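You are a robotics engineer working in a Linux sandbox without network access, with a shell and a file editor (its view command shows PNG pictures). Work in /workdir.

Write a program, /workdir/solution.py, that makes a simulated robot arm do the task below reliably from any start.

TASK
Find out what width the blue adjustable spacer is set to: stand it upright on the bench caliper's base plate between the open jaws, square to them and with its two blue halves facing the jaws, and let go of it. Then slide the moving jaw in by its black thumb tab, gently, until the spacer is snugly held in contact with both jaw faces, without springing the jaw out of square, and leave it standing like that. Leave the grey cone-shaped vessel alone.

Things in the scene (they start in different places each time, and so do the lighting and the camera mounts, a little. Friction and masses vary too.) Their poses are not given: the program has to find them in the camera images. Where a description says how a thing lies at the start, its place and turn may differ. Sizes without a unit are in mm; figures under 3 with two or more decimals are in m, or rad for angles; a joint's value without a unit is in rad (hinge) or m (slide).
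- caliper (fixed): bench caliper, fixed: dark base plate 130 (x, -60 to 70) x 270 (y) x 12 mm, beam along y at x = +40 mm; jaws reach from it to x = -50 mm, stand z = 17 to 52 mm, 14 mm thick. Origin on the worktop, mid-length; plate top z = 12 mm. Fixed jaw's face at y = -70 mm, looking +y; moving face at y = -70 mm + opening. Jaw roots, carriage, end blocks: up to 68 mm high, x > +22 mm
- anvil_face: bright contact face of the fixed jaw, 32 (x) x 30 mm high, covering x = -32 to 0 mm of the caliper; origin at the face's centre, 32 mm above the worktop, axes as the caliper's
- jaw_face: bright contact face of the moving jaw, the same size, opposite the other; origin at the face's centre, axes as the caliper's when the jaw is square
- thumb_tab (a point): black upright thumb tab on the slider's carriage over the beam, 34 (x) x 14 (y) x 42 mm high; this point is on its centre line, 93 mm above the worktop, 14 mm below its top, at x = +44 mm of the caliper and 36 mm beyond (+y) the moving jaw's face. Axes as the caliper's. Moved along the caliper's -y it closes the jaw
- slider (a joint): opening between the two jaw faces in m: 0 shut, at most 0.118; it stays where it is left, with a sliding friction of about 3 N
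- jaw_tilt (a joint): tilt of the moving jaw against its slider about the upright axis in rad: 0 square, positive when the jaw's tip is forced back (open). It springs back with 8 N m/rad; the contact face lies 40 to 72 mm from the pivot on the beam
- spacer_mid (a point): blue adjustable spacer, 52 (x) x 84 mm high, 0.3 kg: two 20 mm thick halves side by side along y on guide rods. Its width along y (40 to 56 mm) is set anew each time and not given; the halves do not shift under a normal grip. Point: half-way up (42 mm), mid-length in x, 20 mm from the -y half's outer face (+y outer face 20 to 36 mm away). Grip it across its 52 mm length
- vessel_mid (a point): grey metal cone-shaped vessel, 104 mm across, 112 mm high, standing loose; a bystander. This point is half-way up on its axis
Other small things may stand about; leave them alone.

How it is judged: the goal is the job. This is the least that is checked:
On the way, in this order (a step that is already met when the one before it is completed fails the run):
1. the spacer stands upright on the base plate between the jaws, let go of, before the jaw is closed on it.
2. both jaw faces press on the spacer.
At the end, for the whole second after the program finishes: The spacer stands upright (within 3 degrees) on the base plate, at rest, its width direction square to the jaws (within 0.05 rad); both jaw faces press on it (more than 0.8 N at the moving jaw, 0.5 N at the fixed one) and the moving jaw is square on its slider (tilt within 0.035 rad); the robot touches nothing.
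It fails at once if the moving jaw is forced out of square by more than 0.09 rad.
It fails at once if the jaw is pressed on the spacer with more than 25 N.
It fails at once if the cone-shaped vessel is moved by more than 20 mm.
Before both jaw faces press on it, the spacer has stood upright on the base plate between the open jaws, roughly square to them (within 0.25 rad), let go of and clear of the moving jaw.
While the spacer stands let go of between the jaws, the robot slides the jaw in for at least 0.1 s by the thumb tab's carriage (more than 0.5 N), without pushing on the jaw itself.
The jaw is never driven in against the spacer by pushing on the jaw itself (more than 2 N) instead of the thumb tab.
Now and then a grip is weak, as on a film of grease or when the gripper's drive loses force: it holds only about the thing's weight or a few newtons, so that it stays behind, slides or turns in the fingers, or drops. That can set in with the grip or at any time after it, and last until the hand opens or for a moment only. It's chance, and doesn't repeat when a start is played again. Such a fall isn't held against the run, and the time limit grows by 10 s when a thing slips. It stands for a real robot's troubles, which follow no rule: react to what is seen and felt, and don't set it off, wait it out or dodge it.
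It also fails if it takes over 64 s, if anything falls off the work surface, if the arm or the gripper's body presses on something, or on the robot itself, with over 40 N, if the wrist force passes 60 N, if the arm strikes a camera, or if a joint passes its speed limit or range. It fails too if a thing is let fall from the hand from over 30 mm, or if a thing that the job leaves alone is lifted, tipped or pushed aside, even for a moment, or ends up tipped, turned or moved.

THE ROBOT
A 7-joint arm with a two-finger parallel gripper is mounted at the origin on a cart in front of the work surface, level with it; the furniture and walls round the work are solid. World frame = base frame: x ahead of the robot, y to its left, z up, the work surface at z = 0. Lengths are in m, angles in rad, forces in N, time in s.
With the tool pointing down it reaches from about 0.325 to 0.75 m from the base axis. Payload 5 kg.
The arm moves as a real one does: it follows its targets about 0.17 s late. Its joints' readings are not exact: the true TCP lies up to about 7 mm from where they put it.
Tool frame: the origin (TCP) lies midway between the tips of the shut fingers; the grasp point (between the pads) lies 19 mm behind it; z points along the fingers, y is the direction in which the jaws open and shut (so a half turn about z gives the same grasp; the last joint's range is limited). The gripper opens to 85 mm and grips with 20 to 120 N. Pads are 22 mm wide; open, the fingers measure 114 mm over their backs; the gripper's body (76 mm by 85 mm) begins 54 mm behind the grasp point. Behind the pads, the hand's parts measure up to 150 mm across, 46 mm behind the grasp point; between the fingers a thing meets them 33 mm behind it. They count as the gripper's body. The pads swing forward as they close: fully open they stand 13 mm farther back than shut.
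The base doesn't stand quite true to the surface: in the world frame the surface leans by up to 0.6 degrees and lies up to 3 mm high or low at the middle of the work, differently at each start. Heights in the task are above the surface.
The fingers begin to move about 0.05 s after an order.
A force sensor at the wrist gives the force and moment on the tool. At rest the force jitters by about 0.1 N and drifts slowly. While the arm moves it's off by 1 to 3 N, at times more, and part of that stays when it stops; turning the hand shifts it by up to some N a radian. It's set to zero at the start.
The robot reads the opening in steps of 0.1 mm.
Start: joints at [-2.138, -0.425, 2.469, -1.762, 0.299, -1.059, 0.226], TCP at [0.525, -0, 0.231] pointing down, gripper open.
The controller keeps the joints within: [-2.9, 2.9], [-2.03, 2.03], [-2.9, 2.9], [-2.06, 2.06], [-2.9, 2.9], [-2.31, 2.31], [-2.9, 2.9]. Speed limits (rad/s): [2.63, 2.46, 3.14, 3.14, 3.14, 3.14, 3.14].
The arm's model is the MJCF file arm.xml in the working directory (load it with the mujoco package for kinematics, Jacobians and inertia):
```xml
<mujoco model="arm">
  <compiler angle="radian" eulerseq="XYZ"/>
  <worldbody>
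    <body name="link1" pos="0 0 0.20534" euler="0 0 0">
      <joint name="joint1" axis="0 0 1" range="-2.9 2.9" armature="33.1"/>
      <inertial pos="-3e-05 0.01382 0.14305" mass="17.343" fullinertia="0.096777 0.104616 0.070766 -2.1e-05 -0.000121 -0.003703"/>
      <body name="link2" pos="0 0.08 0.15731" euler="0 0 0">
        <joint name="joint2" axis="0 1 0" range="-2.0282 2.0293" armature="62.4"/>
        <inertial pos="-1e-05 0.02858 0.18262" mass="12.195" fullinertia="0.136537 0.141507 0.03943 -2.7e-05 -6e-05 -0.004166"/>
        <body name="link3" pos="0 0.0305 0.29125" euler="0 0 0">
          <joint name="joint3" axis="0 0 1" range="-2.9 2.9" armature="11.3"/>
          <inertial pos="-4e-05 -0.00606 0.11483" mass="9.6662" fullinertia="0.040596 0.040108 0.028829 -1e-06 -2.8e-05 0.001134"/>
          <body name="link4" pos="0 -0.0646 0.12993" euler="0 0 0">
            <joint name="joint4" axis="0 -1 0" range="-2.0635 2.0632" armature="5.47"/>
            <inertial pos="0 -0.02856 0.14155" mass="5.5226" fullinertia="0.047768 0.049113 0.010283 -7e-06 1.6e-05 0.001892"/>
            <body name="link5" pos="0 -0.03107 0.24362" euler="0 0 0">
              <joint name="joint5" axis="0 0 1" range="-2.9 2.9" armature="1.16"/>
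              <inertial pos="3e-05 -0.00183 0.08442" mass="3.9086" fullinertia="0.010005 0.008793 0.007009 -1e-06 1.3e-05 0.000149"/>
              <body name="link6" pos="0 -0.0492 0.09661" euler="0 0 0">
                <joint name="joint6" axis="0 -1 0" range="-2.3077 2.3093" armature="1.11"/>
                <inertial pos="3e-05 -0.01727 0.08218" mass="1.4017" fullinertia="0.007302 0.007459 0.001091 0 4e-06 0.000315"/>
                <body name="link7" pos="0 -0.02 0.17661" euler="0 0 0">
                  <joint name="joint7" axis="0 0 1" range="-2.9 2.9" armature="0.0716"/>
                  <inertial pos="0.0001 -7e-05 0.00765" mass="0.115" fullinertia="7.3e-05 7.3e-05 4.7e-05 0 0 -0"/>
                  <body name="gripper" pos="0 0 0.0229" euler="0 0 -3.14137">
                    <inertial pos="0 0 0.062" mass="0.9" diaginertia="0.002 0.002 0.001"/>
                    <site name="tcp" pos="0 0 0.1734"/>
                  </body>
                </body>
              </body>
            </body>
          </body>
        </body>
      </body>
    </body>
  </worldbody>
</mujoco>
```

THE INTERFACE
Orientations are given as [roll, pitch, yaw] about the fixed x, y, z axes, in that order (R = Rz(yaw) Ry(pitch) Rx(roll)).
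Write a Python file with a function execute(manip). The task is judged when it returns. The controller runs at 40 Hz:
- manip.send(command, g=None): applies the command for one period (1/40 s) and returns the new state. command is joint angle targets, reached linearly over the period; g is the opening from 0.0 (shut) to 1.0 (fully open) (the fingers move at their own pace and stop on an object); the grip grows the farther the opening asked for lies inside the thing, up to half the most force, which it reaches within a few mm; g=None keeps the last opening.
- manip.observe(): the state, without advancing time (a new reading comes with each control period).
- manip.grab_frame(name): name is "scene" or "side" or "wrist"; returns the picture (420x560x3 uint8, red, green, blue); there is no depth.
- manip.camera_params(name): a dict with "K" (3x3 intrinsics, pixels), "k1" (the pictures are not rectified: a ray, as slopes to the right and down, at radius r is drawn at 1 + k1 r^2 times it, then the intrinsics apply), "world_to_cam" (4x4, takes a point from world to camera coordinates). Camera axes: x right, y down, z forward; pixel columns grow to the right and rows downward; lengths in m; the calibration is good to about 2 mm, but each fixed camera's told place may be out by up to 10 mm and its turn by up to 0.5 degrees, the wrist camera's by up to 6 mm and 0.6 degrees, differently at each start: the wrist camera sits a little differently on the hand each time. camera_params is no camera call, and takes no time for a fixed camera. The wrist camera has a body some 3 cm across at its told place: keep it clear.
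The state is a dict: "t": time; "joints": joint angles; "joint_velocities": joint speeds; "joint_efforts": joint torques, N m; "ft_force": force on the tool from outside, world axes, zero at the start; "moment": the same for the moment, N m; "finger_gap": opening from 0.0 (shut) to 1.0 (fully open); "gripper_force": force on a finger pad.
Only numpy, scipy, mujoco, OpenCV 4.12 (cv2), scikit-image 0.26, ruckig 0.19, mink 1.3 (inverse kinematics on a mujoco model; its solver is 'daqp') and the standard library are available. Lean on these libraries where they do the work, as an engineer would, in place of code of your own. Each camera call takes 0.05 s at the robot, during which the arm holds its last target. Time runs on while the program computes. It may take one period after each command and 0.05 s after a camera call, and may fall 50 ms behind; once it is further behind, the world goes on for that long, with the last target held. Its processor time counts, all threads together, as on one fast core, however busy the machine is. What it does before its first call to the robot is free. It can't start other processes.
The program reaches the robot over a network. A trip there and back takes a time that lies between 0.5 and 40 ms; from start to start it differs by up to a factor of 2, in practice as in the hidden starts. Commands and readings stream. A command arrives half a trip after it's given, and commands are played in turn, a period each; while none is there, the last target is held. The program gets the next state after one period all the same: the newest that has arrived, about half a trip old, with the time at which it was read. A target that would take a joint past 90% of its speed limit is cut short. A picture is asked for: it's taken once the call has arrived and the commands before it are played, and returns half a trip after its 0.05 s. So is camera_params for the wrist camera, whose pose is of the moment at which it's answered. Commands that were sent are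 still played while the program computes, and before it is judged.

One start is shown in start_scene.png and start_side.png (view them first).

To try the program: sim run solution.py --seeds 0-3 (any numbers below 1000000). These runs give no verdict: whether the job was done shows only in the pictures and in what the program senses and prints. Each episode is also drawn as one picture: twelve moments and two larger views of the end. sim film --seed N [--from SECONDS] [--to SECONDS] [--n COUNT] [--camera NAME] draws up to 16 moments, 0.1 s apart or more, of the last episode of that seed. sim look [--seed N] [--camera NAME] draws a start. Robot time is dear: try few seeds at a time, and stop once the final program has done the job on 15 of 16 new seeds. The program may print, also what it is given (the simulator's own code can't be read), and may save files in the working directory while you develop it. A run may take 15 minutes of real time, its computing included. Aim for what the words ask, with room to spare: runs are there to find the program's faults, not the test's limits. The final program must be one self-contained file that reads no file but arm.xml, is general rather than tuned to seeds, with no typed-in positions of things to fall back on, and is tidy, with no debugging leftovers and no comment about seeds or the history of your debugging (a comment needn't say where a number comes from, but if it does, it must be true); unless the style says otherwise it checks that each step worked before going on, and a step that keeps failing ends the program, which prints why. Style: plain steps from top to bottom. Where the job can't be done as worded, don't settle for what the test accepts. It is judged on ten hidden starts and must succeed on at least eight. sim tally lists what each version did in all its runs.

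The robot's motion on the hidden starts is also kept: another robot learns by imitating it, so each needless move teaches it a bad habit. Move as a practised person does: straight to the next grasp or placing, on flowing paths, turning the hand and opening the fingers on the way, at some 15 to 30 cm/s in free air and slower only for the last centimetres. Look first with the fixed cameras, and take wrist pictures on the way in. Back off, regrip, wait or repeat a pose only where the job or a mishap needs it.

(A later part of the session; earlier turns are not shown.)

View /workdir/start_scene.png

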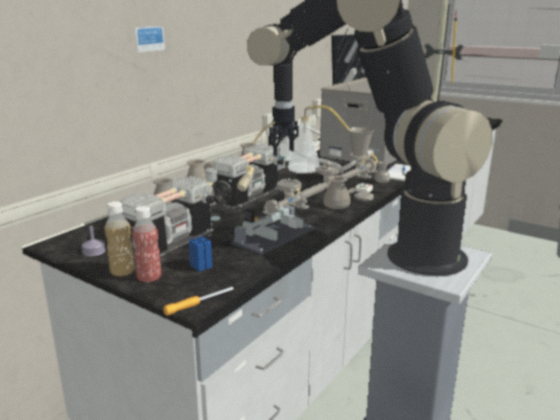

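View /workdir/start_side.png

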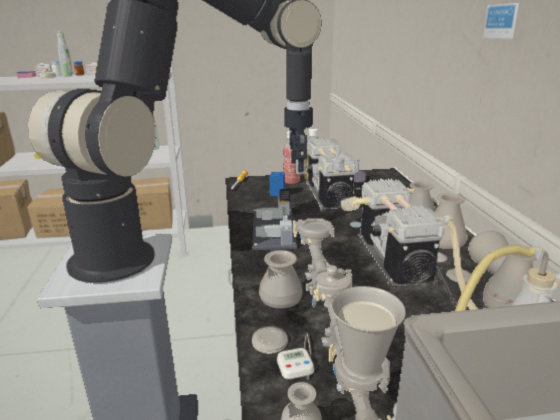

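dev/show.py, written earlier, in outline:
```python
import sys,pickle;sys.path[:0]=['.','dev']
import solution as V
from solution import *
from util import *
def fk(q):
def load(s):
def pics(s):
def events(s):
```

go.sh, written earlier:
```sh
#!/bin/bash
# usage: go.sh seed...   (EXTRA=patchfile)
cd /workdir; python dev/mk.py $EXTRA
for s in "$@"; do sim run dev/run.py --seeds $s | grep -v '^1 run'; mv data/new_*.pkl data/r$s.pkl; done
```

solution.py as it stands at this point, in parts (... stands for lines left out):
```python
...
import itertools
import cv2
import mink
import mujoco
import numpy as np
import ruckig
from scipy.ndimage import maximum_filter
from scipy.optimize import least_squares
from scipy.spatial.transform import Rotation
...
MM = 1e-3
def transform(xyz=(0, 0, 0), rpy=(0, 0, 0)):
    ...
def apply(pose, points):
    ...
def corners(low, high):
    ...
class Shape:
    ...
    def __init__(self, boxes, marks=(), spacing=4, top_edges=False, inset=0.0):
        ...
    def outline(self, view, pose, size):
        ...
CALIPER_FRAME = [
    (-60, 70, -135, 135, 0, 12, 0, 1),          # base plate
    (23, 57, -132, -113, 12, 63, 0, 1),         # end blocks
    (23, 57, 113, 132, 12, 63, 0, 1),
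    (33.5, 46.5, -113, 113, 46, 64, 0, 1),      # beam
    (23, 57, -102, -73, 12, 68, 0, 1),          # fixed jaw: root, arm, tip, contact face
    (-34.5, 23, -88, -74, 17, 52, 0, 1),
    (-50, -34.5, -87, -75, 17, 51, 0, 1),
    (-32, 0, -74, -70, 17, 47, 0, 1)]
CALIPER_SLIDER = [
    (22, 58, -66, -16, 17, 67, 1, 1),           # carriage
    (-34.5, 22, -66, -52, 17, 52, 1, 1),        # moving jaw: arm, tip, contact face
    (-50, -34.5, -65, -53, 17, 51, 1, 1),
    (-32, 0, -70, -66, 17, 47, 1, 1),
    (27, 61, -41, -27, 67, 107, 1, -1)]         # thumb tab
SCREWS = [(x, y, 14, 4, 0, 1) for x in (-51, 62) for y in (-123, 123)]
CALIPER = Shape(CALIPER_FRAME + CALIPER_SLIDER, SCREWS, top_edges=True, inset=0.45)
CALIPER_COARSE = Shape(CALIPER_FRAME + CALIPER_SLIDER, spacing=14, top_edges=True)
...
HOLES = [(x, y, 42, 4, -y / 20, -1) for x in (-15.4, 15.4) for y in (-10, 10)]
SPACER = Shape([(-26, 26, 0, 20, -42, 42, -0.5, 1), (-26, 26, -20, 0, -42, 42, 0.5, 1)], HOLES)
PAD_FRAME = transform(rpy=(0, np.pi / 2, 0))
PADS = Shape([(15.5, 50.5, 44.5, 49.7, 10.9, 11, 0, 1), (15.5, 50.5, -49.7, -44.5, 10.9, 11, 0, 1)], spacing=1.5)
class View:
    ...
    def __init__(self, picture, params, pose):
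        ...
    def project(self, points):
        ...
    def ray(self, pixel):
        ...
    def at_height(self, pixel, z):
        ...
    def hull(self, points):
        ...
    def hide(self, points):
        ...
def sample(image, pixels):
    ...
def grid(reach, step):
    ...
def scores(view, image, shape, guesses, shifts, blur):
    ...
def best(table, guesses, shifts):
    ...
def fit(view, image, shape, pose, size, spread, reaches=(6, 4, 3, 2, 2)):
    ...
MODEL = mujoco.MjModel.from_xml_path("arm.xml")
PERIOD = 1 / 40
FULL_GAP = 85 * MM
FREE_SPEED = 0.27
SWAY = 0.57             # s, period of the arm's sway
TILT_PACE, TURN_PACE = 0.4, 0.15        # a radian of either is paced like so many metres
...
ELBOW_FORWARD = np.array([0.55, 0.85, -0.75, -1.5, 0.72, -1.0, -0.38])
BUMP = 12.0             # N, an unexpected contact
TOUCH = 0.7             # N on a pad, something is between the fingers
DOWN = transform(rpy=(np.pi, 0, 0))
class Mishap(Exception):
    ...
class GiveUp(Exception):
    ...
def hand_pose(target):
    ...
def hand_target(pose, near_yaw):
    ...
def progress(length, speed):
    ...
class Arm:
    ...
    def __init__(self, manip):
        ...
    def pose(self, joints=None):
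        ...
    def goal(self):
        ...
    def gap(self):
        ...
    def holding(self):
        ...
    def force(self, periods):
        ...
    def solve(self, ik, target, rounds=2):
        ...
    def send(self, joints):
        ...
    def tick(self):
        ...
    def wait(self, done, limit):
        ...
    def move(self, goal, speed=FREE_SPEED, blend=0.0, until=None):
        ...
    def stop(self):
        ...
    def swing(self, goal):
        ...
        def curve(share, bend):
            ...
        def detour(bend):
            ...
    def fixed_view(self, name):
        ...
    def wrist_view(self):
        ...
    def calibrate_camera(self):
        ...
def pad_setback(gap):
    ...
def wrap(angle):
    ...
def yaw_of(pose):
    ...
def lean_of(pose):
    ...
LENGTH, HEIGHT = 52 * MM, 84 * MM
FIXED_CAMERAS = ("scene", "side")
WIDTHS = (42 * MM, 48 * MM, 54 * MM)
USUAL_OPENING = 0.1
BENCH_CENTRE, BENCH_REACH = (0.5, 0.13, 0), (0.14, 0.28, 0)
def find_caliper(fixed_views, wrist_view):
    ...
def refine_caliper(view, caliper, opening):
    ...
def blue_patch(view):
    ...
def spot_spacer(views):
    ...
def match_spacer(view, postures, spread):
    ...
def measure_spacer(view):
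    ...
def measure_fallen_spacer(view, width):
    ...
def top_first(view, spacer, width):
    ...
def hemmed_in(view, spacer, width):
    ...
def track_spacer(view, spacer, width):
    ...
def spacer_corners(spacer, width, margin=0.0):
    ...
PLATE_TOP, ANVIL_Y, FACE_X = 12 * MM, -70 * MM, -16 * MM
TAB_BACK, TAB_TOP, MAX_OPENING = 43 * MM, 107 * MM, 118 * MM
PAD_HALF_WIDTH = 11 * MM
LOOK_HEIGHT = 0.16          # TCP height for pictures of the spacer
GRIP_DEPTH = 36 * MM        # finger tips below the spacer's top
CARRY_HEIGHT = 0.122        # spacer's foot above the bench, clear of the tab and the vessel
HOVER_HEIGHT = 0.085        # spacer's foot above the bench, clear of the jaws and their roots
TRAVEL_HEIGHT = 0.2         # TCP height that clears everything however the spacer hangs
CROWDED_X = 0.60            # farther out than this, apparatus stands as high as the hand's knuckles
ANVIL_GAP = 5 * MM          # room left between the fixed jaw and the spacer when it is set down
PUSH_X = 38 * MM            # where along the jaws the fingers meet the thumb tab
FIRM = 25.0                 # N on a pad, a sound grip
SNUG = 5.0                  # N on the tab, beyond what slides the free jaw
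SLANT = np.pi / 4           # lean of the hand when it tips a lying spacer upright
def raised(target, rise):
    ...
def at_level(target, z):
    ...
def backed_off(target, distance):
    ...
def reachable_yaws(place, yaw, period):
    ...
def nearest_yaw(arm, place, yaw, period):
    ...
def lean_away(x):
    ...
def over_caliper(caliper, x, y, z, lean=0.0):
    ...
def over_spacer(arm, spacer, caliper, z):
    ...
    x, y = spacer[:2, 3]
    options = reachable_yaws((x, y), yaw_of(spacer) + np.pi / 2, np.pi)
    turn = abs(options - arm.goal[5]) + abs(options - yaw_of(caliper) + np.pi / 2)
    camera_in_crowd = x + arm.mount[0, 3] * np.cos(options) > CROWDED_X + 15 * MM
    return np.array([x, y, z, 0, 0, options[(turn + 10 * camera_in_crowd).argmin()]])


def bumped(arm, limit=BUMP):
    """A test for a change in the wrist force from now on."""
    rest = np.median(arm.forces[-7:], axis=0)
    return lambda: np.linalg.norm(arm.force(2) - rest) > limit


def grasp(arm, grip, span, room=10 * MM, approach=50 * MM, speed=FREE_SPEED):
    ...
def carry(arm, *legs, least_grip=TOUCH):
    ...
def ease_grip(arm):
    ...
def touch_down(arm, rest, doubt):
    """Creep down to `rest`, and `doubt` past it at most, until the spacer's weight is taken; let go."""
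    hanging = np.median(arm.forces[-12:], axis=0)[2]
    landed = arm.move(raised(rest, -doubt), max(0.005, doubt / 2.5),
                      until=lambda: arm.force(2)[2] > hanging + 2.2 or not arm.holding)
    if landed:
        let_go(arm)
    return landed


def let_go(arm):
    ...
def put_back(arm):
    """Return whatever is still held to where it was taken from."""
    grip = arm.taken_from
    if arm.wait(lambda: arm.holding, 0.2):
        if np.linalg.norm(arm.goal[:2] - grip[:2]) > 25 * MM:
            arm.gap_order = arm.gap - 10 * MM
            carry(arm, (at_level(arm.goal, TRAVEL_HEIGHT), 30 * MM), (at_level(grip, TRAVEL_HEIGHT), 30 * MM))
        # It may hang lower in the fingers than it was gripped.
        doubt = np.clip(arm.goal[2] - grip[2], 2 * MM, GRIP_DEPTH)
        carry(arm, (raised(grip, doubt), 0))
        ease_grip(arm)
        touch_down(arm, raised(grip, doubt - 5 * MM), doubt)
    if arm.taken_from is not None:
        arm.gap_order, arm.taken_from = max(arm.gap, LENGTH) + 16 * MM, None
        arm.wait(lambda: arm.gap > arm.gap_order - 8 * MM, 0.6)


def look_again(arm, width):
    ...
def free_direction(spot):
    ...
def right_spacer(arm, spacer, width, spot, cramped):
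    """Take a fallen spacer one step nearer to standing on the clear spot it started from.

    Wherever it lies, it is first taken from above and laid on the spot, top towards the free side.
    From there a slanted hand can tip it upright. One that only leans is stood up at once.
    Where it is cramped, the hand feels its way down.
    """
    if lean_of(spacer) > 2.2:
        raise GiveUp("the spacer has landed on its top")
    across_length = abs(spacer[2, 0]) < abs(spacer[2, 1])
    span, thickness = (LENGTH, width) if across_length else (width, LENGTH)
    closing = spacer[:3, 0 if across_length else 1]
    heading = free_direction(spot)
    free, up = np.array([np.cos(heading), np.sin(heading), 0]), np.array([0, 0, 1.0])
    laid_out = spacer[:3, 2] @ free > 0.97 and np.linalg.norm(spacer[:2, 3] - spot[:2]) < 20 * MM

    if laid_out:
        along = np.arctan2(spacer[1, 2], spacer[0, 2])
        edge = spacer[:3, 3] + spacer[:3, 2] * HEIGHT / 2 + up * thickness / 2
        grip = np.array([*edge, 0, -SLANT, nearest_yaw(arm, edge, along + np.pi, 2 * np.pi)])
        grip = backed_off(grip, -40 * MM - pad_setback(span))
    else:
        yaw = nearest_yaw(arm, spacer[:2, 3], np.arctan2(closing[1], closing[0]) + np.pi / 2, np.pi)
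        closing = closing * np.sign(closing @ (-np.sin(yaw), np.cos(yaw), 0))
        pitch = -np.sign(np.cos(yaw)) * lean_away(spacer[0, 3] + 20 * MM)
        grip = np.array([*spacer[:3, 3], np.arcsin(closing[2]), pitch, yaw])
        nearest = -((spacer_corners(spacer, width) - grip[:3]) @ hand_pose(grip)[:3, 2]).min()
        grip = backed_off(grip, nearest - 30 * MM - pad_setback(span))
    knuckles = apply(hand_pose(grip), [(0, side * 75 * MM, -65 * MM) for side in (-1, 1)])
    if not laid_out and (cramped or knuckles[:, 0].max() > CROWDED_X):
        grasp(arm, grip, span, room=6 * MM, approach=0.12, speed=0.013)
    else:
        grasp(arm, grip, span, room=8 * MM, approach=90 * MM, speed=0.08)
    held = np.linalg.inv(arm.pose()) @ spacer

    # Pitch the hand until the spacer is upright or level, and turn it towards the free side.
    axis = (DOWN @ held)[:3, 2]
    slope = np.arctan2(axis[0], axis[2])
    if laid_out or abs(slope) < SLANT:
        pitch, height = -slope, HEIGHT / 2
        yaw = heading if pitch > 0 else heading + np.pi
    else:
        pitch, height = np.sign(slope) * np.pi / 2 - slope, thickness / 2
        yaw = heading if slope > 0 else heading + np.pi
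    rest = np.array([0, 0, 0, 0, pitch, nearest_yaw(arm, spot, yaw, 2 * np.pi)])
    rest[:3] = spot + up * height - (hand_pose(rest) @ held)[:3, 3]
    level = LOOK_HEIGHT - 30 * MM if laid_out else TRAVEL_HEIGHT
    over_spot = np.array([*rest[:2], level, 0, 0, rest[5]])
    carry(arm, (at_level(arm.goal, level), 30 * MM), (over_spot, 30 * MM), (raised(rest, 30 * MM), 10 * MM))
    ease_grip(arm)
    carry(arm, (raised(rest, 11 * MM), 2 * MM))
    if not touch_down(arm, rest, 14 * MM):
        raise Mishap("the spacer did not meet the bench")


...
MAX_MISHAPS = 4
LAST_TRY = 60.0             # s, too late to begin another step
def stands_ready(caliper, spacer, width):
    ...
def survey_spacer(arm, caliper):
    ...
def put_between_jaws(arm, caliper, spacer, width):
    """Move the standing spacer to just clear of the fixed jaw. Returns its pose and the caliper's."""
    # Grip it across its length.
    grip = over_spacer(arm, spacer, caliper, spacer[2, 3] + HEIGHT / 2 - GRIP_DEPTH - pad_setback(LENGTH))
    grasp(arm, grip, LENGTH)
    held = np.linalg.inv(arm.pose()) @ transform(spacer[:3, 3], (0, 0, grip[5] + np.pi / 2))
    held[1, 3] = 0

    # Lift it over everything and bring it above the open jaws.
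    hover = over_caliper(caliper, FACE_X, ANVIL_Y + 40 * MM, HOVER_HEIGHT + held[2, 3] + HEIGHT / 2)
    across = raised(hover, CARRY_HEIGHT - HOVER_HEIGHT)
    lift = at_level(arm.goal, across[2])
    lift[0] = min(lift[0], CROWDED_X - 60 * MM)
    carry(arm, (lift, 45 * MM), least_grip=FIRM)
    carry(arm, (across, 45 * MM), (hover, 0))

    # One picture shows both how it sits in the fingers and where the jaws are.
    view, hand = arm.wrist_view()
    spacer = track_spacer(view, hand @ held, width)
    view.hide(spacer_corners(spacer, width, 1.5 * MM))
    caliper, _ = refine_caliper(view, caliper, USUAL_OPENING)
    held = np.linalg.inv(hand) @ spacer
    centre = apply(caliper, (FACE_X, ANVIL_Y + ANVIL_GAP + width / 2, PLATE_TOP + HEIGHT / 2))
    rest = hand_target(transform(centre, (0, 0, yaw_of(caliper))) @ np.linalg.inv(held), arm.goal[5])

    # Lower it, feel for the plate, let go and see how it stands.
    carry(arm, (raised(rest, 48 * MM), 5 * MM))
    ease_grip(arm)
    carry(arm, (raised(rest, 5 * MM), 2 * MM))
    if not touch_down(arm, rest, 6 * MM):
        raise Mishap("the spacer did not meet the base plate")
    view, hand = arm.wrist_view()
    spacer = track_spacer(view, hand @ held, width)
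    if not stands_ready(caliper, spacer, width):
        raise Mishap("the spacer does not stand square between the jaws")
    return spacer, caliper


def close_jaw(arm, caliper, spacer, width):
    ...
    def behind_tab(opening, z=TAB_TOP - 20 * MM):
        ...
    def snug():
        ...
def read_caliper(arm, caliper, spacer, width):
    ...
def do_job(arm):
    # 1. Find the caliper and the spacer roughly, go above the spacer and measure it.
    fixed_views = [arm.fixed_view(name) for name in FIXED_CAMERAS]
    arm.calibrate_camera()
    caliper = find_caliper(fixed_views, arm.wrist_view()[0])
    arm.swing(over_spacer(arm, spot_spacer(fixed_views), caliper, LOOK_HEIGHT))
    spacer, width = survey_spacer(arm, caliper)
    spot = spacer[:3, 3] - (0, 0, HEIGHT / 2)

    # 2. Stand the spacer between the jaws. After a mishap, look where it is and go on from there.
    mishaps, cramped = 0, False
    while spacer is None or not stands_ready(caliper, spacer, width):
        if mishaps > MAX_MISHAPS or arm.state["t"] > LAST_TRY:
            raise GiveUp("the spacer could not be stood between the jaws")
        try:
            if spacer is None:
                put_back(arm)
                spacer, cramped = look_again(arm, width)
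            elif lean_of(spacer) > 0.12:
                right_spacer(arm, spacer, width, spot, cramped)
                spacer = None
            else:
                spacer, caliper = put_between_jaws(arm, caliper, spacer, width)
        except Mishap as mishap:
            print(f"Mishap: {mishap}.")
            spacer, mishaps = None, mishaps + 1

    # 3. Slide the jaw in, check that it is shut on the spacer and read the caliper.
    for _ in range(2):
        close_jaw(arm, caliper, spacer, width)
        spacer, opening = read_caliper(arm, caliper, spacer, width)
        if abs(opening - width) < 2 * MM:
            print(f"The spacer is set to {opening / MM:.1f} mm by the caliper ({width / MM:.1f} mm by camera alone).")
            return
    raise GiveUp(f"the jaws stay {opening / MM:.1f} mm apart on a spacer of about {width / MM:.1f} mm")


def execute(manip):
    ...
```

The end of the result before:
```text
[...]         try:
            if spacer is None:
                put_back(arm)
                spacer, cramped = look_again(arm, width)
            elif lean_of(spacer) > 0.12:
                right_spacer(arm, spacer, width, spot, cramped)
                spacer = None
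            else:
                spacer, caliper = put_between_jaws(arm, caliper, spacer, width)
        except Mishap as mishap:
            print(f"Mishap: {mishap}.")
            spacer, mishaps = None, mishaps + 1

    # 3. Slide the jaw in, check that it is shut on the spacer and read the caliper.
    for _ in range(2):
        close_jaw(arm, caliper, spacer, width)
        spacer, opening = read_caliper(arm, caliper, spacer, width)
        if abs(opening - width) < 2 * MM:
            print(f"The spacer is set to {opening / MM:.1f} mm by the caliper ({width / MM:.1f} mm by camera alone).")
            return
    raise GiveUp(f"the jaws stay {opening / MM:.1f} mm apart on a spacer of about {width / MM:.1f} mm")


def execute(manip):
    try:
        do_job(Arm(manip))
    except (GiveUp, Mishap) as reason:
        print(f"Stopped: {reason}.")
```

```bash
cd /workdir && python - <<'E'
s=open('solution.py').read()
def R(a,b):
    global s
    assert s.count(a)==1,(a,s.count(a)); s=s.replace(a,b)
R("def bumped(arm, limit=BUMP):","def bumped(arm):")
R("arm.force(2) - rest) > limit","arm.force(2) - rest) > BUMP")
R('''    landed = arm.move(raised(rest, -doubt), max(0.005, doubt / 2.5),
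                      until=lambda: arm.force(2)[2] > hanging + 2.2 or not arm.holding)
    if landed:
        let_go(arm)
    return landed
''','''    arm.move(raised(rest, -doubt), max(0.005, doubt / 2.5),
             until=lambda: arm.force(2)[2] > hanging + 2.2 or not arm.holding)
    let_go(arm)
''')
R('''    if arm.taken_from is not None:
        arm.gap_order, arm.taken_from = max''','''    elif grip is not None:
        arm.gap_order, arm.taken_from = max''')
R('''    if not touch_down(arm, rest, 14 * MM):
        raise Mishap("the spacer did not meet the bench")
''','''    touch_down(arm, rest, 14 * MM)
''')
R('''    if not touch_down(arm, rest, 6 * MM):
        raise Mishap("the spacer did not meet the base plate")
''','''    touch_down(arm, rest, 6 * MM)
''')
R('''                spacer, cramped = look_again(arm, width)
''','''                spacer, cramped = look_again(arm, width)
                if stands_ready(caliper, spacer, width):
                    caliper, _ = refine_caliper(arm.wrist_view()[0], caliper, USUAL_OPENING)
''')
open('solution.py','w').write(s)
E
sim run solution.py --seeds 100-103
```

```text
seed 100: ran (58.1 s, 1.75 s of it while the program computed)
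  peaks (forces smoothed over 0.04 s; joint_speed as a share of its limit): {'wrist_N': 20.35, 'joint_speed': 0.65}
  printed:
    Mishap: the wrist camera does not make out the caliper.
    Mishap: the wrist camera does not make out the caliper.
    Mishap: the wrist camera does not make out the caliper.
    Mishap: the wrist camera does not make out the caliper.
    Mishap: the wrist camera does not make out the caliper.
    Stopped: the spacer could not be stood between the jaws.
seed 101: ran (20.32 s, 0.81 s of it while the program computed)
  peaks (forces smoothed over 0.04 s; joint_speed as a share of its limit): {'wrist_N': 9.78, 'joint_speed': 0.68}
  printed:
    The spacer is set to 54.2 mm by the caliper (53.8 mm by camera alone).
seed 102: ran (21.08 s, 0.91 s of it while the program computed)
  peaks (forces smoothed over 0.04 s; joint_speed as a share of its limit): {'wrist_N': 15.91, 'joint_speed': 0.7}
  printed:
    The spacer is set to 48.0 mm by the caliper (48.1 mm by camera alone).
seed 103: ran (26.72 s, 1.23 s of it while the program computed)
  peaks (forces smoothed over 0.04 s; joint_speed as a share of its limit): {'wrist_N': 9.8, 'joint_speed': 0.64}
  printed:
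    Mishap: the grip on the spacer gave way.
    The spacer is set to 44.4 mm by the caliper (43.5 mm by camera alone).
seed 100 drawn, picture: /workdir/pics/film_45_100.png
seed 101 drawn, picture: /workdir/pics/film_45_101.png
seed 102 drawn, picture: /workdir/pics/film_45_102.png
seed 103 drawn, picture: /workdir/pics/film_45_103.png
4 run
```

View /workdir/pics/film_45_100.png

```bash
cd /workdir && sim film --seed 103 --from 5 --to 12.5 --n 16 --camera wrist; sim film --seed 100 --from 0 --to 9 --n 4 --camera wrist; ls looks | head -5; ls data | tr '\n' ' '; sed -n 1,60p dev/t4.py; cat dev/probe2.py dev/util.py
```

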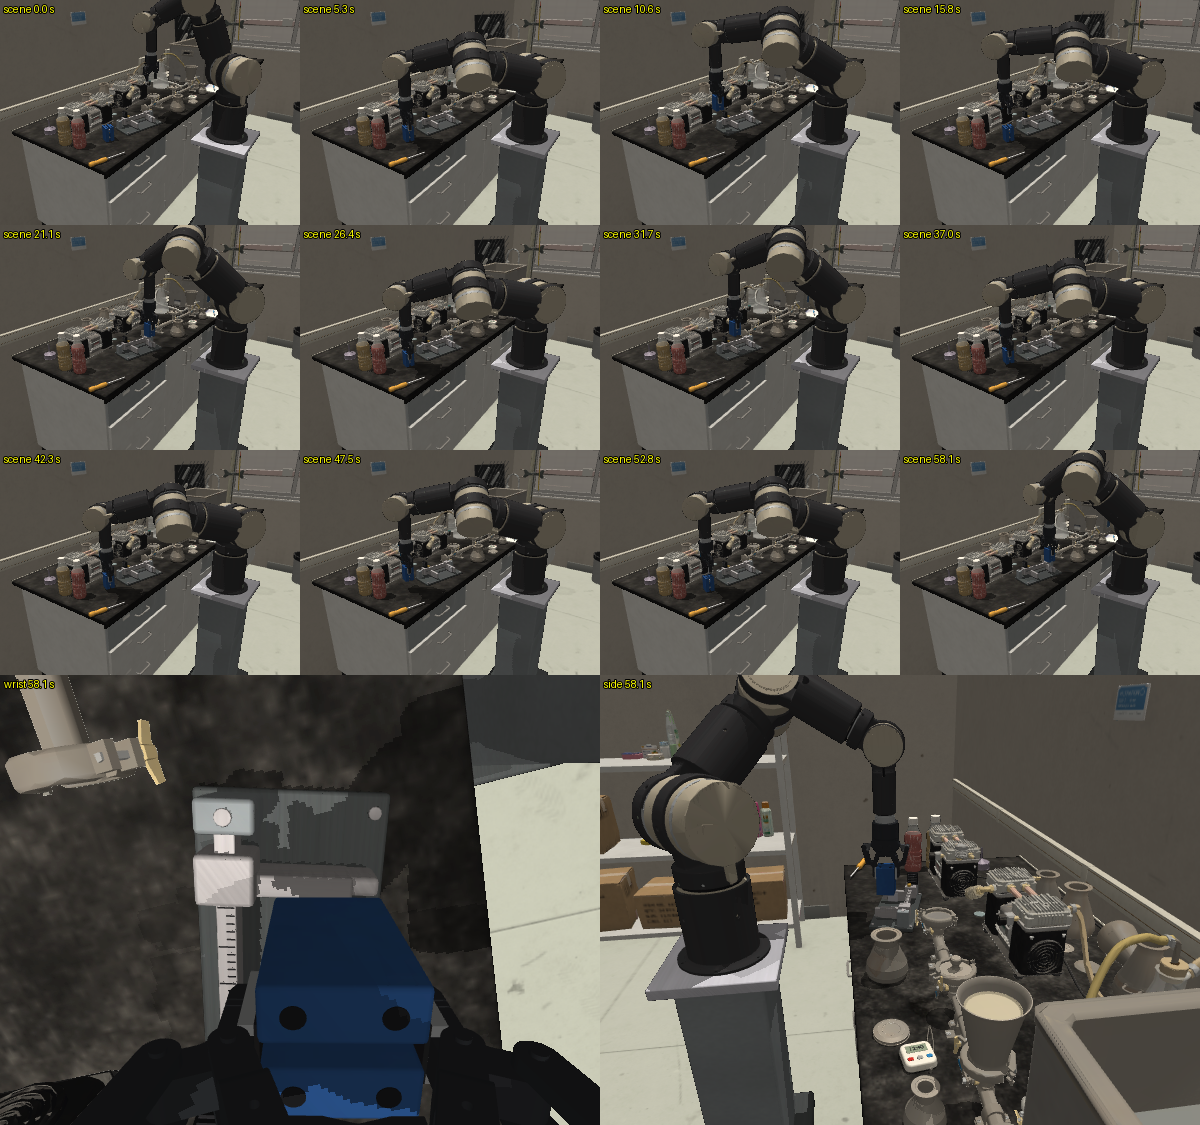

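```text
picture: /workdir/pics/part_10_103.png
picture: /workdir/pics/part_11_100.png
w0.png
w1.png
w10.png
w11.png
w12.png
p1.pkl r0.pkl r1.pkl r10.pkl r13.pkl r14.pkl r16.pkl r2.pkl r3.pkl r59.pkl r62.pkl r70.pkl r71.pkl s0.pkl s1.pkl s10.pkl s13.pkl s14.pkl s2.pkl s29.pkl s36.pkl s41.pkl s50.pkl s57.pkl s59.pkl import sys,pickle,time;sys.path.insert(0,'dev')
import vision as V
from vision import *
from util import *
np.set_printoptions(precision=2,suppress=True,linewidth=200)
s,l=pickle.load(open('data/p1.pkl','rb'));W=[x for x in s if x['name']=='wrist'];w=W[0];C=np.linalg.inv(w['p']['world_to_cam']);M=np.linalg.inv(w['T'])@C
def pads(v,S):
    G=[(PAD_FRAME,0)];Sh=grid((.008,.007,.009),.001)
    P,_=best(scores(v,v.grey,S,G,Sh,1.5),G,Sh)
    q,P,_=fit(v,v.grey,S,P,0,[.005]*3+[.004]*3+[0]);return q,P@np.linalg.inv(PAD_FRAME)
for w in W[:10]:
    q,H=pads(View(w['im'],w['p'],M),PADS);print(q,*desc(H))
M2=np.linalg.inv(H)@M;ims=[]
for w in W[10:]:
    h=w['s']['finger_gap']*42.5
    S=Shape([(0,35,h+2,h+7.2,10.9,11,0,1),(0,35,-h-7.2,-h-2,10.9,11,0,1)],spacing=1.5);v=View(w['im'],w['p'],M2)
    q,H=pads(v,S);print('h',h,q,*desc(H));ims.append(overlay(V,v,S,H@PAD_FRAME,0))
for w in W[:8]:
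    v=View(w['im'],w['p'],w['T']@M2);v.clear[285:]=0
    q,P,o=fit(v,v.grey,CALIPER,transform((.444,.04,-.003),(0,0,-.02)),.094,[.01,.01,.01,.01,.01,.05,.005],(10,8,6,4,3,2,2));print('cal %.2f'%q,*desc(P),o*1000)
    if w is W[3] or w is W[6]: ims.append(overlay(V,v,CALIPER,P,o))
for w in W[8:11]:
    t=time.process_time()
    v=View(w['im'],w['p'],w['T']@M2)
    p=v.at_height(np.argwhere(v.is_blue).mean(0)[::-1],.05);p[2]=.042
    G=[(transform(p,(0,0,a)),w) for a in np.arange(0,np.pi,np.pi/18) for w in (.042,.048,.054)];S=grid((.012,.012,.0),.003)
    x=scores(v,v.blue,SPACER,G,S,3);P,o=best(x,G,S);print(p*1000,x.reshape(18,-1).max(1))
    q,P,o=fit(v,v.blue,SPACER,P,o,[.01,.01,.008,.01,.01,.1,.005],(10,8,6,4,3,2));print('sp %.2f'%q,*desc(P),o*1000,time.process_time()-t)
    if w is not W[8]: ims.append(overlay(V,v,SPACER,P,o,v.blue*2))
tile([i[:,200:900] for i in ims],3,'a.png')
import pickle,glob
def execute(manip):
    s=manip.observe()
    d={c:(manip.grab_frame(c),manip.camera_params(c)) for c in ('scene','side','wrist')};d['s']=s
    import time;pickle.dump(d,open('data/start_%d.pkl'%time.time_ns(),'wb'))
import numpy as np, cv2
def overlay(V,view,shape,pose,size,chan=None,f=2,img=None):
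    if img is None:
        g=view.grey if chan is None else chan
        img=cv2.cvtColor(np.clip(g*15*(0.6+0.4*view.clear),0,255).astype(np.uint8),cv2.COLOR_GRAY2BGR)
        img=cv2.resize(img,None,fx=f,fy=f,interpolation=cv2.INTER_CUBIC)
    p,_,n=shape.outline(view,pose,size)
    for u in view.project(V.apply(pose,p)):
        u=(u+.5)*f-.5
        if abs(u).max()<5000: cv2.circle(img,(int(round(u[0])),int(round(u[1]))),1,(0,0,255),-1)
    return img
def tile(ims,n,name):
    ims=list(ims)
    while len(ims)%n: ims.append(ims[0]*0)
    cv2.imwrite(name,np.vstack([np.hstack(ims[i:i+n]) for i in range(0,len(ims),n)]))
def desc(T):
    from scipy.spatial.transform import Rotation
    return np.round(T[:3,3]*1000,1),np.round(Rotation.from_matrix(T[:3,:3]).as_euler('xyz'),3)
```

```bash
cd /workdir && sim run dev/probe2.py --seeds 100 | head -1 && mv data/start_*.pkl data/s100.pkl
cat > dev/rough.py <<'E'
import sys,pickle,glob,re,time;sys.path[:0]=['.','dev']
from show import *
np.set_printoptions(precision=2)
class M:
    def __init__(s,d): s.d=d
    def observe(s): return s.d['s']
    def grab_frame(s,n): return s.d[n][0]
    def camera_params(s,n): return s.d[n][1]
def views(s):
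    a=Arm(M(pickle.load(open(f'data/s{s}.pkl','rb'))));fv=[a.fixed_view(n) for n in FIXED_CAMERAS];a.calibrate_camera()
    return fv,a.wrist_view()[0]
SEEDS=sorted(int(re.findall(r'\d+',f)[0]) for f in glob.glob('data/s[0-9]*.pkl'))
if __name__=='__main__':
  for s in SEEDS:
    fv,w=views(s)
    G=[(transform(BENCH_CENTRE,(0,0,y)),.1) for y in np.linspace(-.56,.56,15)];S=grid(BENCH_REACH,6.5*MM)
    T=[scores(w,w.grey,CALIPER_COARSE,G,S,3)]+[maximum_filter(scores(v,v.grey,CALIPER_COARSE,G,S,1),(1,5,5,1)) for v in fv]
    t=sum(T);o=[]
    for _ in range(3):
        i=np.unravel_index(t.argmax(),t.shape);o.append('%.0f %.0f %.2f: %.2f %s'%(*(S[i[1:]]+BENCH_CENTRE)[:2]*1000,yaw_of(G[i[0]][0]),t[i],np.array([x[i] for x in T])))
        t[:,max(i[1]-3,0):i[1]+4,max(i[2]-3,0):i[2]+4]=0
    print(s,' | '.join(o))
    if s==100:
        P=find_caliper(fv,w);tile([overlay(V,v,CALIPER_COARSE,P,.1,f=1.6) for v in fv+[w]],2,'a.png')
E
python dev/rough.py
```

View /workdir/a.png

View /workdir/pics/part_10_103.png

```text
seed 100: ran (1.47 s)
0 454 241 -0.32: 0.93 [0.24 0.26 0.42] | 448 215 -0.32: 0.71 [0.1  0.24 0.37] | 461 266 -0.32: 0.54 [0.14 0.1  0.3 ]
1 520 228 0.16: 0.92 [0.3  0.33 0.29] | 526 188 0.08: 0.75 [0.16 0.18 0.41] | 520 254 0.16: 0.60 [0.11 0.33 0.15]
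2 454 169 -0.24: 1.01 [0.4  0.18 0.43] | 461 195 -0.24: 0.78 [0.16 0.22 0.4 ] | 422 176 -0.24: 0.58 [0.17 0.21 0.19]
10 448 156 -0.24: 1.05 [0.4  0.31 0.33] | 442 130 -0.24: 0.64 [0.16 0.27 0.21] | 422 162 -0.32: 0.60 [0.2  0.27 0.13]
13 474 202 -0.16: 0.93 [0.34 0.25 0.35] | 474 176 -0.16: 0.68 [0.19 0.27 0.23] | 448 202 -0.24: 0.54 [0.09 0.22 0.23]
14 558 162 0.08: 0.81 [0.38 0.21 0.22] | 532 162 0.08: 0.61 [0.17 0.21 0.22] | 558 136 0.08: 0.56 [0.19 0.09 0.29]
29 506 273 -0.16: 0.86 [0.2  0.31 0.35] | 500 247 -0.16: 0.75 [0.12 0.34 0.29] | 526 241 -0.08: 0.59 [0.07 0.31 0.21]
36 448 32 -0.08: 0.94 [0.36 0.29 0.29] | 448 58 -0.08: 0.66 [0.11 0.29 0.26] | 422 39 -0.16: 0.56 [0.1  0.29 0.17]
41 428 234 0.08: 1.01 [0.2  0.37 0.44] | 428 208 0.08: 0.80 [0.12 0.37 0.31] | 422 260 0.08: 0.61 [0.12 0.15 0.34]
50 422 254 0.16: 1.13 [0.28 0.41 0.44] | 428 228 0.16: 0.82 [0.05 0.3  0.47] | 402 228 0.16: 0.63 [-0.06  0.23  0.47]
57 526 273 -0.16: 0.85 [0.23 0.21 0.42] | 520 241 -0.16: 0.68 [0.15 0.3  0.24] | 526 299 -0.16: 0.49 [0.05 0.08 0.36]
59 520 312 -0.08: 0.83 [0.16 0.28 0.38] | 546 306 -0.16: 0.63 [0.07 0.17 0.39] | 520 286 -0.16: 0.60 [0.05 0.2  0.35]
100 474 156 -0.24: 0.83 [0.2  0.3  0.33] | 480 182 -0.24: 0.79 [0.19 0.3  0.29] | 500 -98 -0.08: 0.48 [0.1  0.22 0.16]
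```

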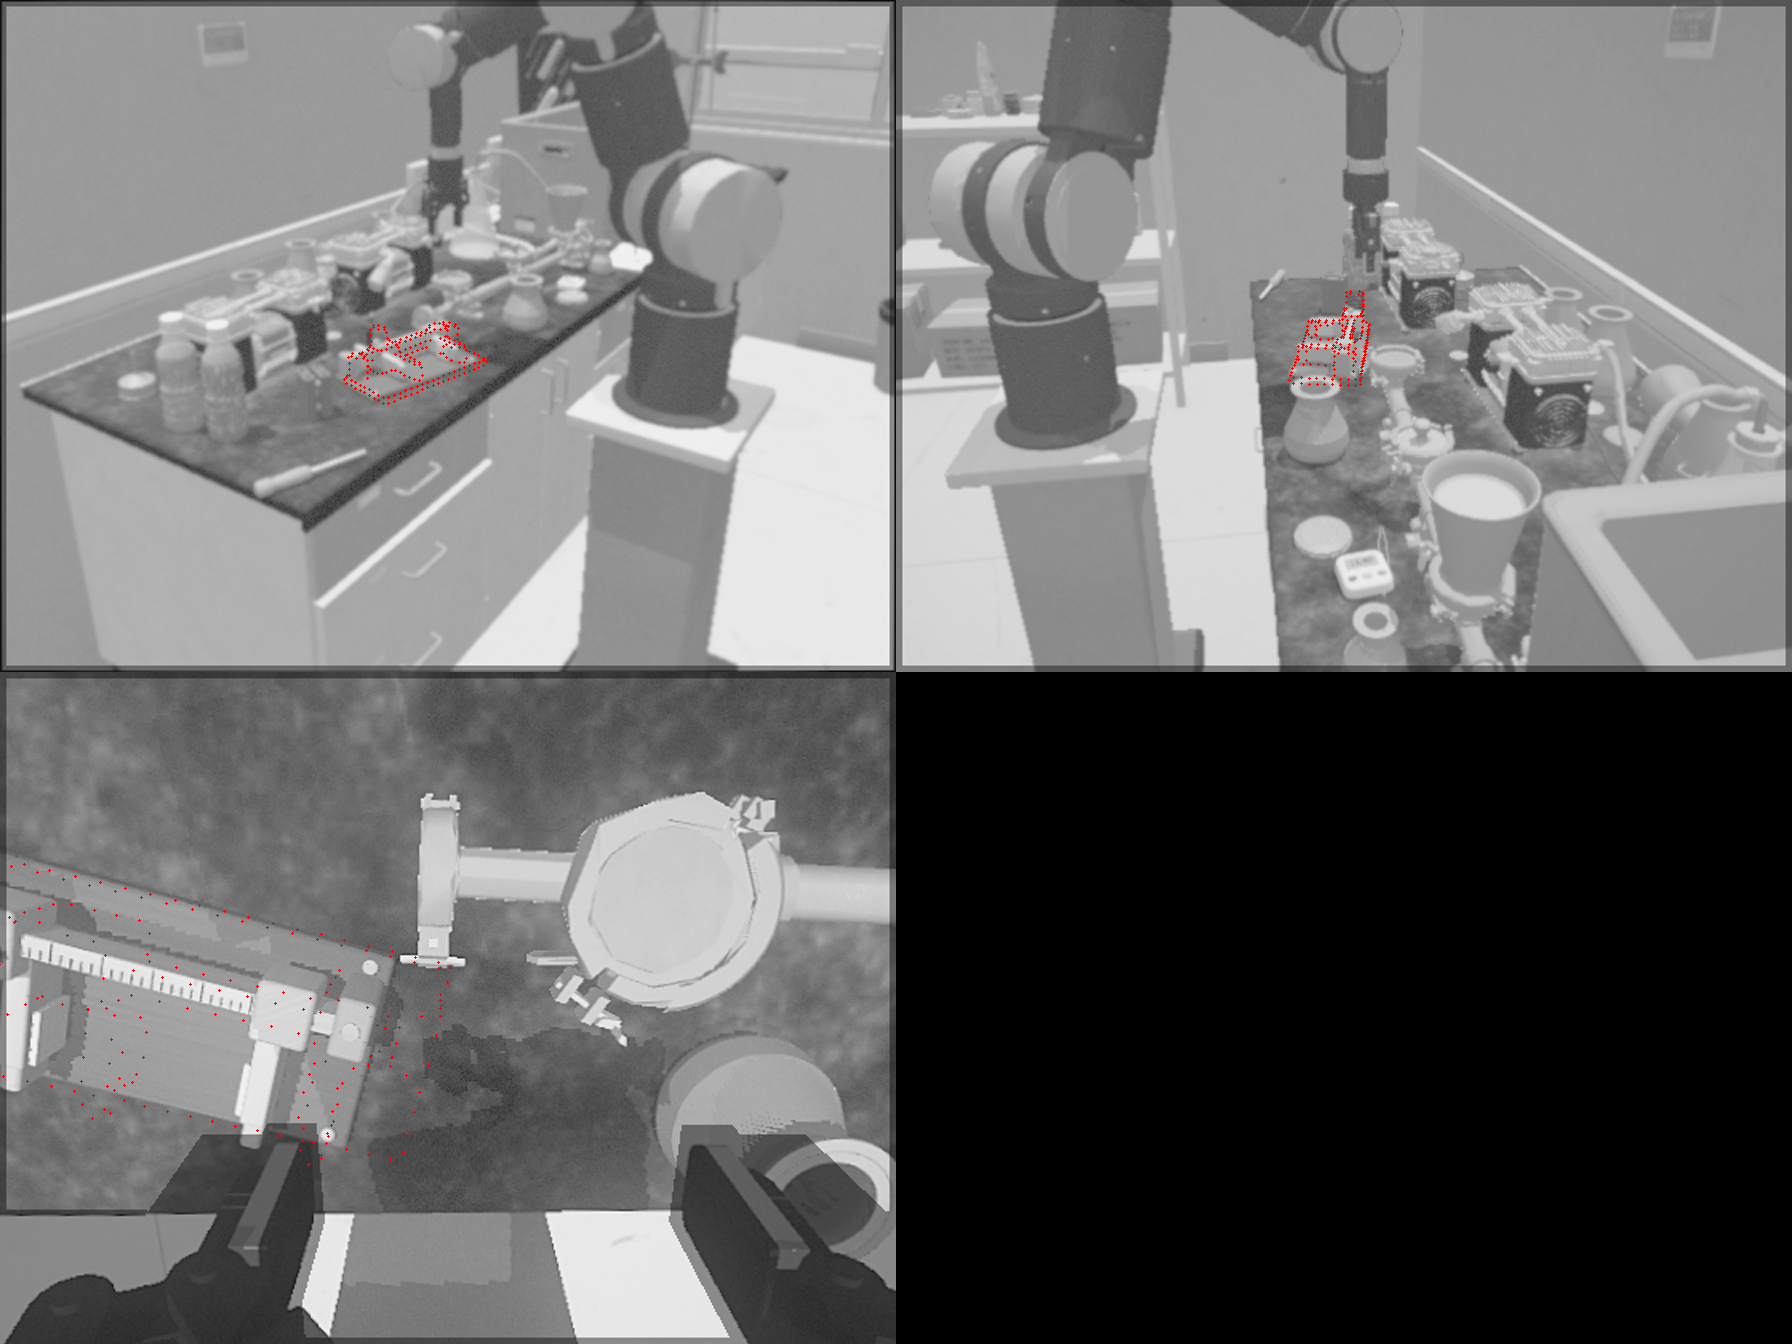

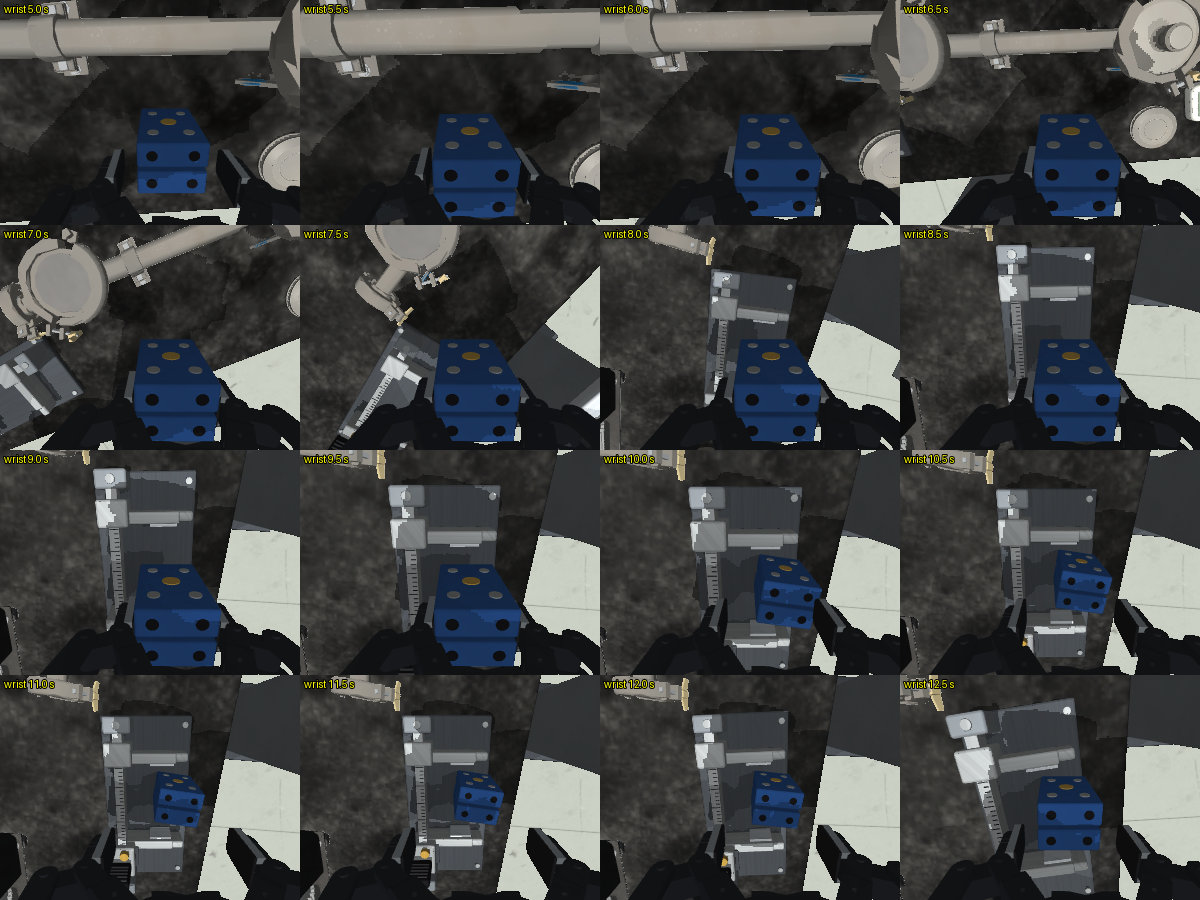

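```bash
cd /workdir && sim tally | tail -4; dev/go.sh 103; python dev/show.py 103 8.4 11.2 2; python - <<'E'
import sys;sys.path[:0]=['.','dev']
from show import *
for s in (2,3,10,14,16,59,62,70,71,103):
    log=load(s)[0];G=np.array([l[1] for l in log])*85;GF=np.array([l[2]['gripper_force'] for l in log]);gap=np.array([l[2]['finger_gap'] for l in log])*85
    for i in np.flatnonzero((np.diff(G)>5)&(G[1:]<58)&(GF[:-1]>25)): print(s,'gap %.1f F %.0f order %.2f'%(gap[i],GF[i],G[i+1]),GF[i+1:i+30:2].round(),gap[i+12].round(1))
E
```

```text
version 20, dev/run.py: 1 runs, on seeds 3; peak wrist force 10 N, highest fall 99 mm, largest shift of a thing to be left alone 0 mm
version 21, dev/run.py: 1 runs, on seeds 2; peak wrist force 16 N, highest fall 74 mm, largest shift of a thing to be left alone 0 mm
version 22, dev/run.py: 1 runs, on seeds 71; peak wrist force 17 N, highest fall 0 mm, largest shift of a thing to be left alone 0 mm
version 23, solution.py as it stands: 4 runs, on seeds 100-103; peak wrist force 20 N, highest fall 17 mm, largest shift of a thing to be left alone 0 mm
seed 103: ran (26.57 s, 1.08 s of it while the program computed)
  peaks (forces smoothed over 0.04 s; joint_speed as a share of its limit): {'wrist_N': 9.59, 'joint_speed': 0.64}
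  printed:
    Mishap: the grip on the spacer gave way.
    The spacer is set to 44.4 mm by the caliper (43.5 mm by camera alone).
seed 103 drawn, picture: /workdir/pics/film_47_103.png
8.41 [427.9 144.3 132. ] [428.3 144.2 141.9] [-1.  -0.4 -2.5] gap 51.2/42 F 63
8.46 [427.9 144.3 131. ] [428.1 143.9 138.4] [-0.7 -0.7 -2.8] gap 51.2/42 F 63
8.51 [427.9 144.3 130.8] [428.  143.6 135.4] [-0.8 -0.5 -3. ] gap 51.2/42 F 63
8.56 [427.9 144.3 130.7] [427.8 143.4 133.1] [-0.8 -0.3 -3.5] gap 51.2/42 F 63
8.61 [427.9 144.3 130.7] [427.7 143.2 131.6] [-1.  -0.8 -3.2] gap 51.2/42 F 63
8.79 [428.  144.3 130.7] [428.1 144.  130.8] [-0.8 -0.1 -3.2] gap 51.2/42 F 63
8.84 [428.  143.8 130.1] [428.2 144.2 131. ] [-0.8 -0.3 -3.1] gap 51.2/42 F 63
8.89 [428.1 142.7 128.5] [428.2 144.3 131.1] [-0.6 -0.4 -2.8] gap 51.2/42 F 63
8.94 [428.3 140.9 126. ] [428.3 144.5 131. ] [-0.8 -0.6 -2.8] gap 51.2/42 F 63
8.99 [428.5 138.7 123. ] [428.4 144.5 130.4] [-0.9 -0.2 -2. ] gap 51.2/42 F 63
9.04 [428.8 136.4 119.9] [428.6 143.8 129.1] [-0.   0.2 -2.3] gap 51.2/42 F 63
9.09 [429.  134.2 116.8] [428.8 142.3 127.1] [-0.4  0.1 -2.3] gap 51.2/42 F 63
9.14 [429.2 131.9 113.7] [429.  140.  124.4] [-1.1  0.4 -3.3] gap 51.2/42 F 63
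9.19 [429.5 129.7 110.5] [429.1 137.3 121.2] [-0.6 -0.1 -3.4] gap 51.2/42 F 63
9.24 [429.7 127.4 107.4] [429.2 134.4 117.6] [-0.2 -0.5 -3.1] gap 51.2/42 F 63
9.29 [429.9 125.2 104.3] [429.2 131.7 114. ] [-0.8 -0.4 -2.5] gap 51.2/42 F 63
9.34 [430.2 123.  101.2] [429.3 129.2 110.4] [-1.2 -0.1 -3.2] gap 51.2/42 F 63
9.39 [430.4 121.   98.5] [429.4 126.8 107.1] [-1.4 -0.4 -4. ] gap 51.2/42 F 63
9.44 [430.5 119.5  96.4] [429.7 124.6 104.1] [-1.1 -0.5 -3.7] gap 51.2/52 F 63
9.49 [430.6 118.8  94.7] [429.9 122.6 101.3] [-0.9 -0.9 -1.9] gap 51.7/52 F 1
9.54 [429.9 122.6 101.3] [430.1 120.8  98.8] [-0.7 -1.  -1.4] gap 51.7/52 F 0
9.59 [429.9 122.6 101.3] [429.8 119.6  97.4] [-0.9 -1.  -0.6] gap 51.7/52 F 0
9.64 [429.9 122.6 101.3] [429.5 119.5  97.3] [-0.9 -0.6 -0.8] gap 51.7/52 F 0
9.69 [429.9 122.6 101.3] [429.2 120.3  98.1] [-1.1 -0.2  0.1] gap 51.7/52 F 0
9.74 [429.9 122.6 101.3] [429.5 121.4  99.5] [-0.9 -0.3  0.1] gap 51.7/68 F 0
9.79 [429.9 122.6 101.3] [429.9 122.6 100.7] [-1.1 -0.6  0.6] gap 57.6/68 F 0
9.84 [429.9 122.6 101.3] [430.2 123.5 101.6] [-1.1 -0.4  0.4] gap 64.8/68 F 0
9.89 [429.9 122.6 101.7] [430.3 123.9 102.1] [-0.8 -0.6  0.1] gap 67.9/68 F 0
9.94 [429.9 122.6 103.1] [430.3 123.9 102.3] [-0.8 -0.8 -0.3] gap 68.0/68 F 0
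9.99 [429.9 122.6 106. ] [430.1 123.7 102.3] [-0.6 -0.7 -0.3] gap 68.0/68 F 0
10.04 [429.9 122.6 110. ] [429.8 123.2 102.7] [-0.7 -0.6 -0.7] gap 68.0/68 F 0
10.09 [430.  122.6 114.4] [429.4 122.5 103.6] [-0.6 -0.4 -0.6] gap 68.0/68 F 0
10.14 [430.  122.6 118.8] [429.1 121.9 105.6] [-0.5 -0.5 -0.2] gap 68.0/68 F 0
10.19 [430.  122.5 123.2] [429.  121.5 108.7] [-1.1 -0.7 -0.4] gap 68.0/68 F 0
10.24 [430.  122.5 127.6] [429.3 121.5 112.8] [-0.6 -0.8  0.1] gap 68.0/68 F 0
10.29 [430.  122.5 132. ] [429.7 121.9 117.5] [-0.5 -0.8  0.1] gap 68.0/68 F 0
10.34 [430.1 122.5 136.3] [430.1 122.4 122.6] [-0.3 -0.7  0.2] gap 68.0/68 F 0
10.39 [430.1 122.5 140.7] [430.5 122.8 127.7] [-0.4 -0.5 -0.8] gap 68.0/85 F 0
10.44 [430.1 122.5 145.1] [430.7 123.2 132.6] [-1.2 -1.3 -0.5] gap 73.8/85 F 0
10.49 [430.1 122.5 148.9] [430.7 123.3 137.2] [-0.1 -0.7 -0.4] gap 80.3/85 F 0
10.54 [430.1 122.5 151.6] [430.7 123.3 141.4] [-0.6 -0.2 -0.4] gap 84.8/85 F 0
10.59 [430.1 122.5 153.1] [430.7 123.2 145.2] [-0.8 -0.1 -0. ] gap 85.0/85 F 0
10.64 [430.1 122.5 153.9] [430.7 123.  148.5] [-0.8 -0.5  0.3] gap 85.0/85 F 0
10.69 [430.1 122.5 154.7] [430.8 122.8 151.1] [-0.8 -0.2 -0.2] gap 85.0/85 F 0
10.74 [430.1 122.5 155.5] [430.8 122.6 152.9] [-0.7 -0.   0.1] gap 85.0/85 F 0
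10.79 [430.1 122.5 156.2] [430.6 122.3 154. ] [-1.3 -0.5 -0.1] gap 85.0/85 F 0
10.84 [430.1 122.5 157. ] [430.4 122.1 154.7] [-1.  -0.6 -0.3] gap 85.0/85 F 0
10.89 [430.1 122.5 157.8] [430.2 122.  155.1] [-0.6 -0.4 -0.2] gap 85.0/85 F 0
10.94 [430.1 122.5 158.5] [429.9 122.  155.5] [-0.7 -0.6 -0.3] gap 85.0/85 F 0
10.99 [430.1 122.5 159.2] [429.8 122.  156. ] [-0.9 -0.7 -0.2] gap 85.0/85 F 0
11.04 [430.1 122.5 159.7] [429.8 122.  156.7] [-0.8 -0.7 -0. ] gap 85.0/85 F 0
11.09 [430.1 122.5 159.9] [429.8 122.  157.5] [-0.7 -0.7 -0.2] gap 85.0/85 F 0
11.14 [430.1 122.5 160. ] [429.9 122.2 158.4] [-0.6 -0.7 -0.3] gap 85.0/85 F 0
2 gap 50.9 F 63 order 52.05 [63.  2.  0.  0.  0.  0.  0.  0.  0.  0.  0.  0.  0.  0.  0.] 52.1
2 gap 50.9 F 63 order 51.55 [63. 20. 12. 12. 12. 12. 12. 12. 12. 12. 12. 12. 12. 12. 12.] 51.6
2 gap 50.9 F 63 order 51.55 [63. 21. 13. 13. 13. 13. 13. 13. 13. 13. 13. 13. 13. 13. 13.] 51.6
3 gap 51.1 F 63 order 52.16 [63.  0.  0.  0.  0.  0.  0.  0.  0.  0.  0.  0.  0.  0.  0.] 52.2
3 gap 45.7 F 62 order 46.33 [62. 32. 26. 26. 26. 26. 26. 26. 26. 26. 26. 26. 26. 26. 26.] 46.4
3 gap 45.7 F 62 order 46.33 [62. 30. 25. 25. 25. 25. 25. 25. 25. 25. 25. 25. 25. 25. 25.] 46.4
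3 gap 51.1 F 63 order 51.66 [63. 15.  8.  8.  8.  8.  8.  8.  8.  8.  8.  8.  8.  8.  8.] 51.7
10 gap 51.2 F 63 order 52.27 [63.  0.  0.  0.  0.  0.  1.  0.  0.  0.  0.  0.  0.  0.  0.] 52.3
10 gap 51.1 F 70 order 51.66 [70. 16.  7.  7.  7.  7.  7.  7.  7.  7.  7.  7.  7.  7.  7.] 51.6
14 gap 51.1 F 63 order 51.60 [63. 19. 11. 11. 11. 11. 11. 11. 11. 11. 11. 11. 11. 11. 11.] 51.6
16 gap 51.2 F 64 order 51.60 [64. 64. 27. 12. 12. 12. 12. 12. 12. 12. 12. 12. 12. 12. 12.] 51.6
59 gap 51.2 F 63 order 51.50 [63. 63. 33. 21. 21. 21. 21. 21. 21. 21. 21. 21. 21. 21. 21.] 51.6
62 gap 50.9 F 63 order 51.60 [63. 25. 10. 10. 10. 10. 10. 10. 10. 10. 10. 10. 10. 10. 10.] 51.6
70 gap 51.1 F 63 order 51.66 [63. 24. 11. 11. 11. 11. 11. 11. 11. 11. 11. 11. 11. 11. 11.] 51.7
71 gap 51.2 F 64 order 51.82 [64. 10.  5.  5.  4.  4.  4.  4.  4.  4.  4.  4.  4.  4.  4.] 51.9
71 gap 51.2 F 64 order 51.77 [64. 12.  7.  7.  7.  7.  7.  7.  7.  7.  7.  7.  7.  7.  7.] 51.9
103 gap 51.2 F 63 order 51.77 [63.  8.  0.  0.  0.  0.  0.  0.  0.  0.  0.  0.  0.  0.  0.] 51.7
103 gap 51.2 F 64 order 51.77 [64. 10.  4.  4.  4.  4.  4.  4.  4.  4.  4.  4.  4.  4.  4.] 51.7
```

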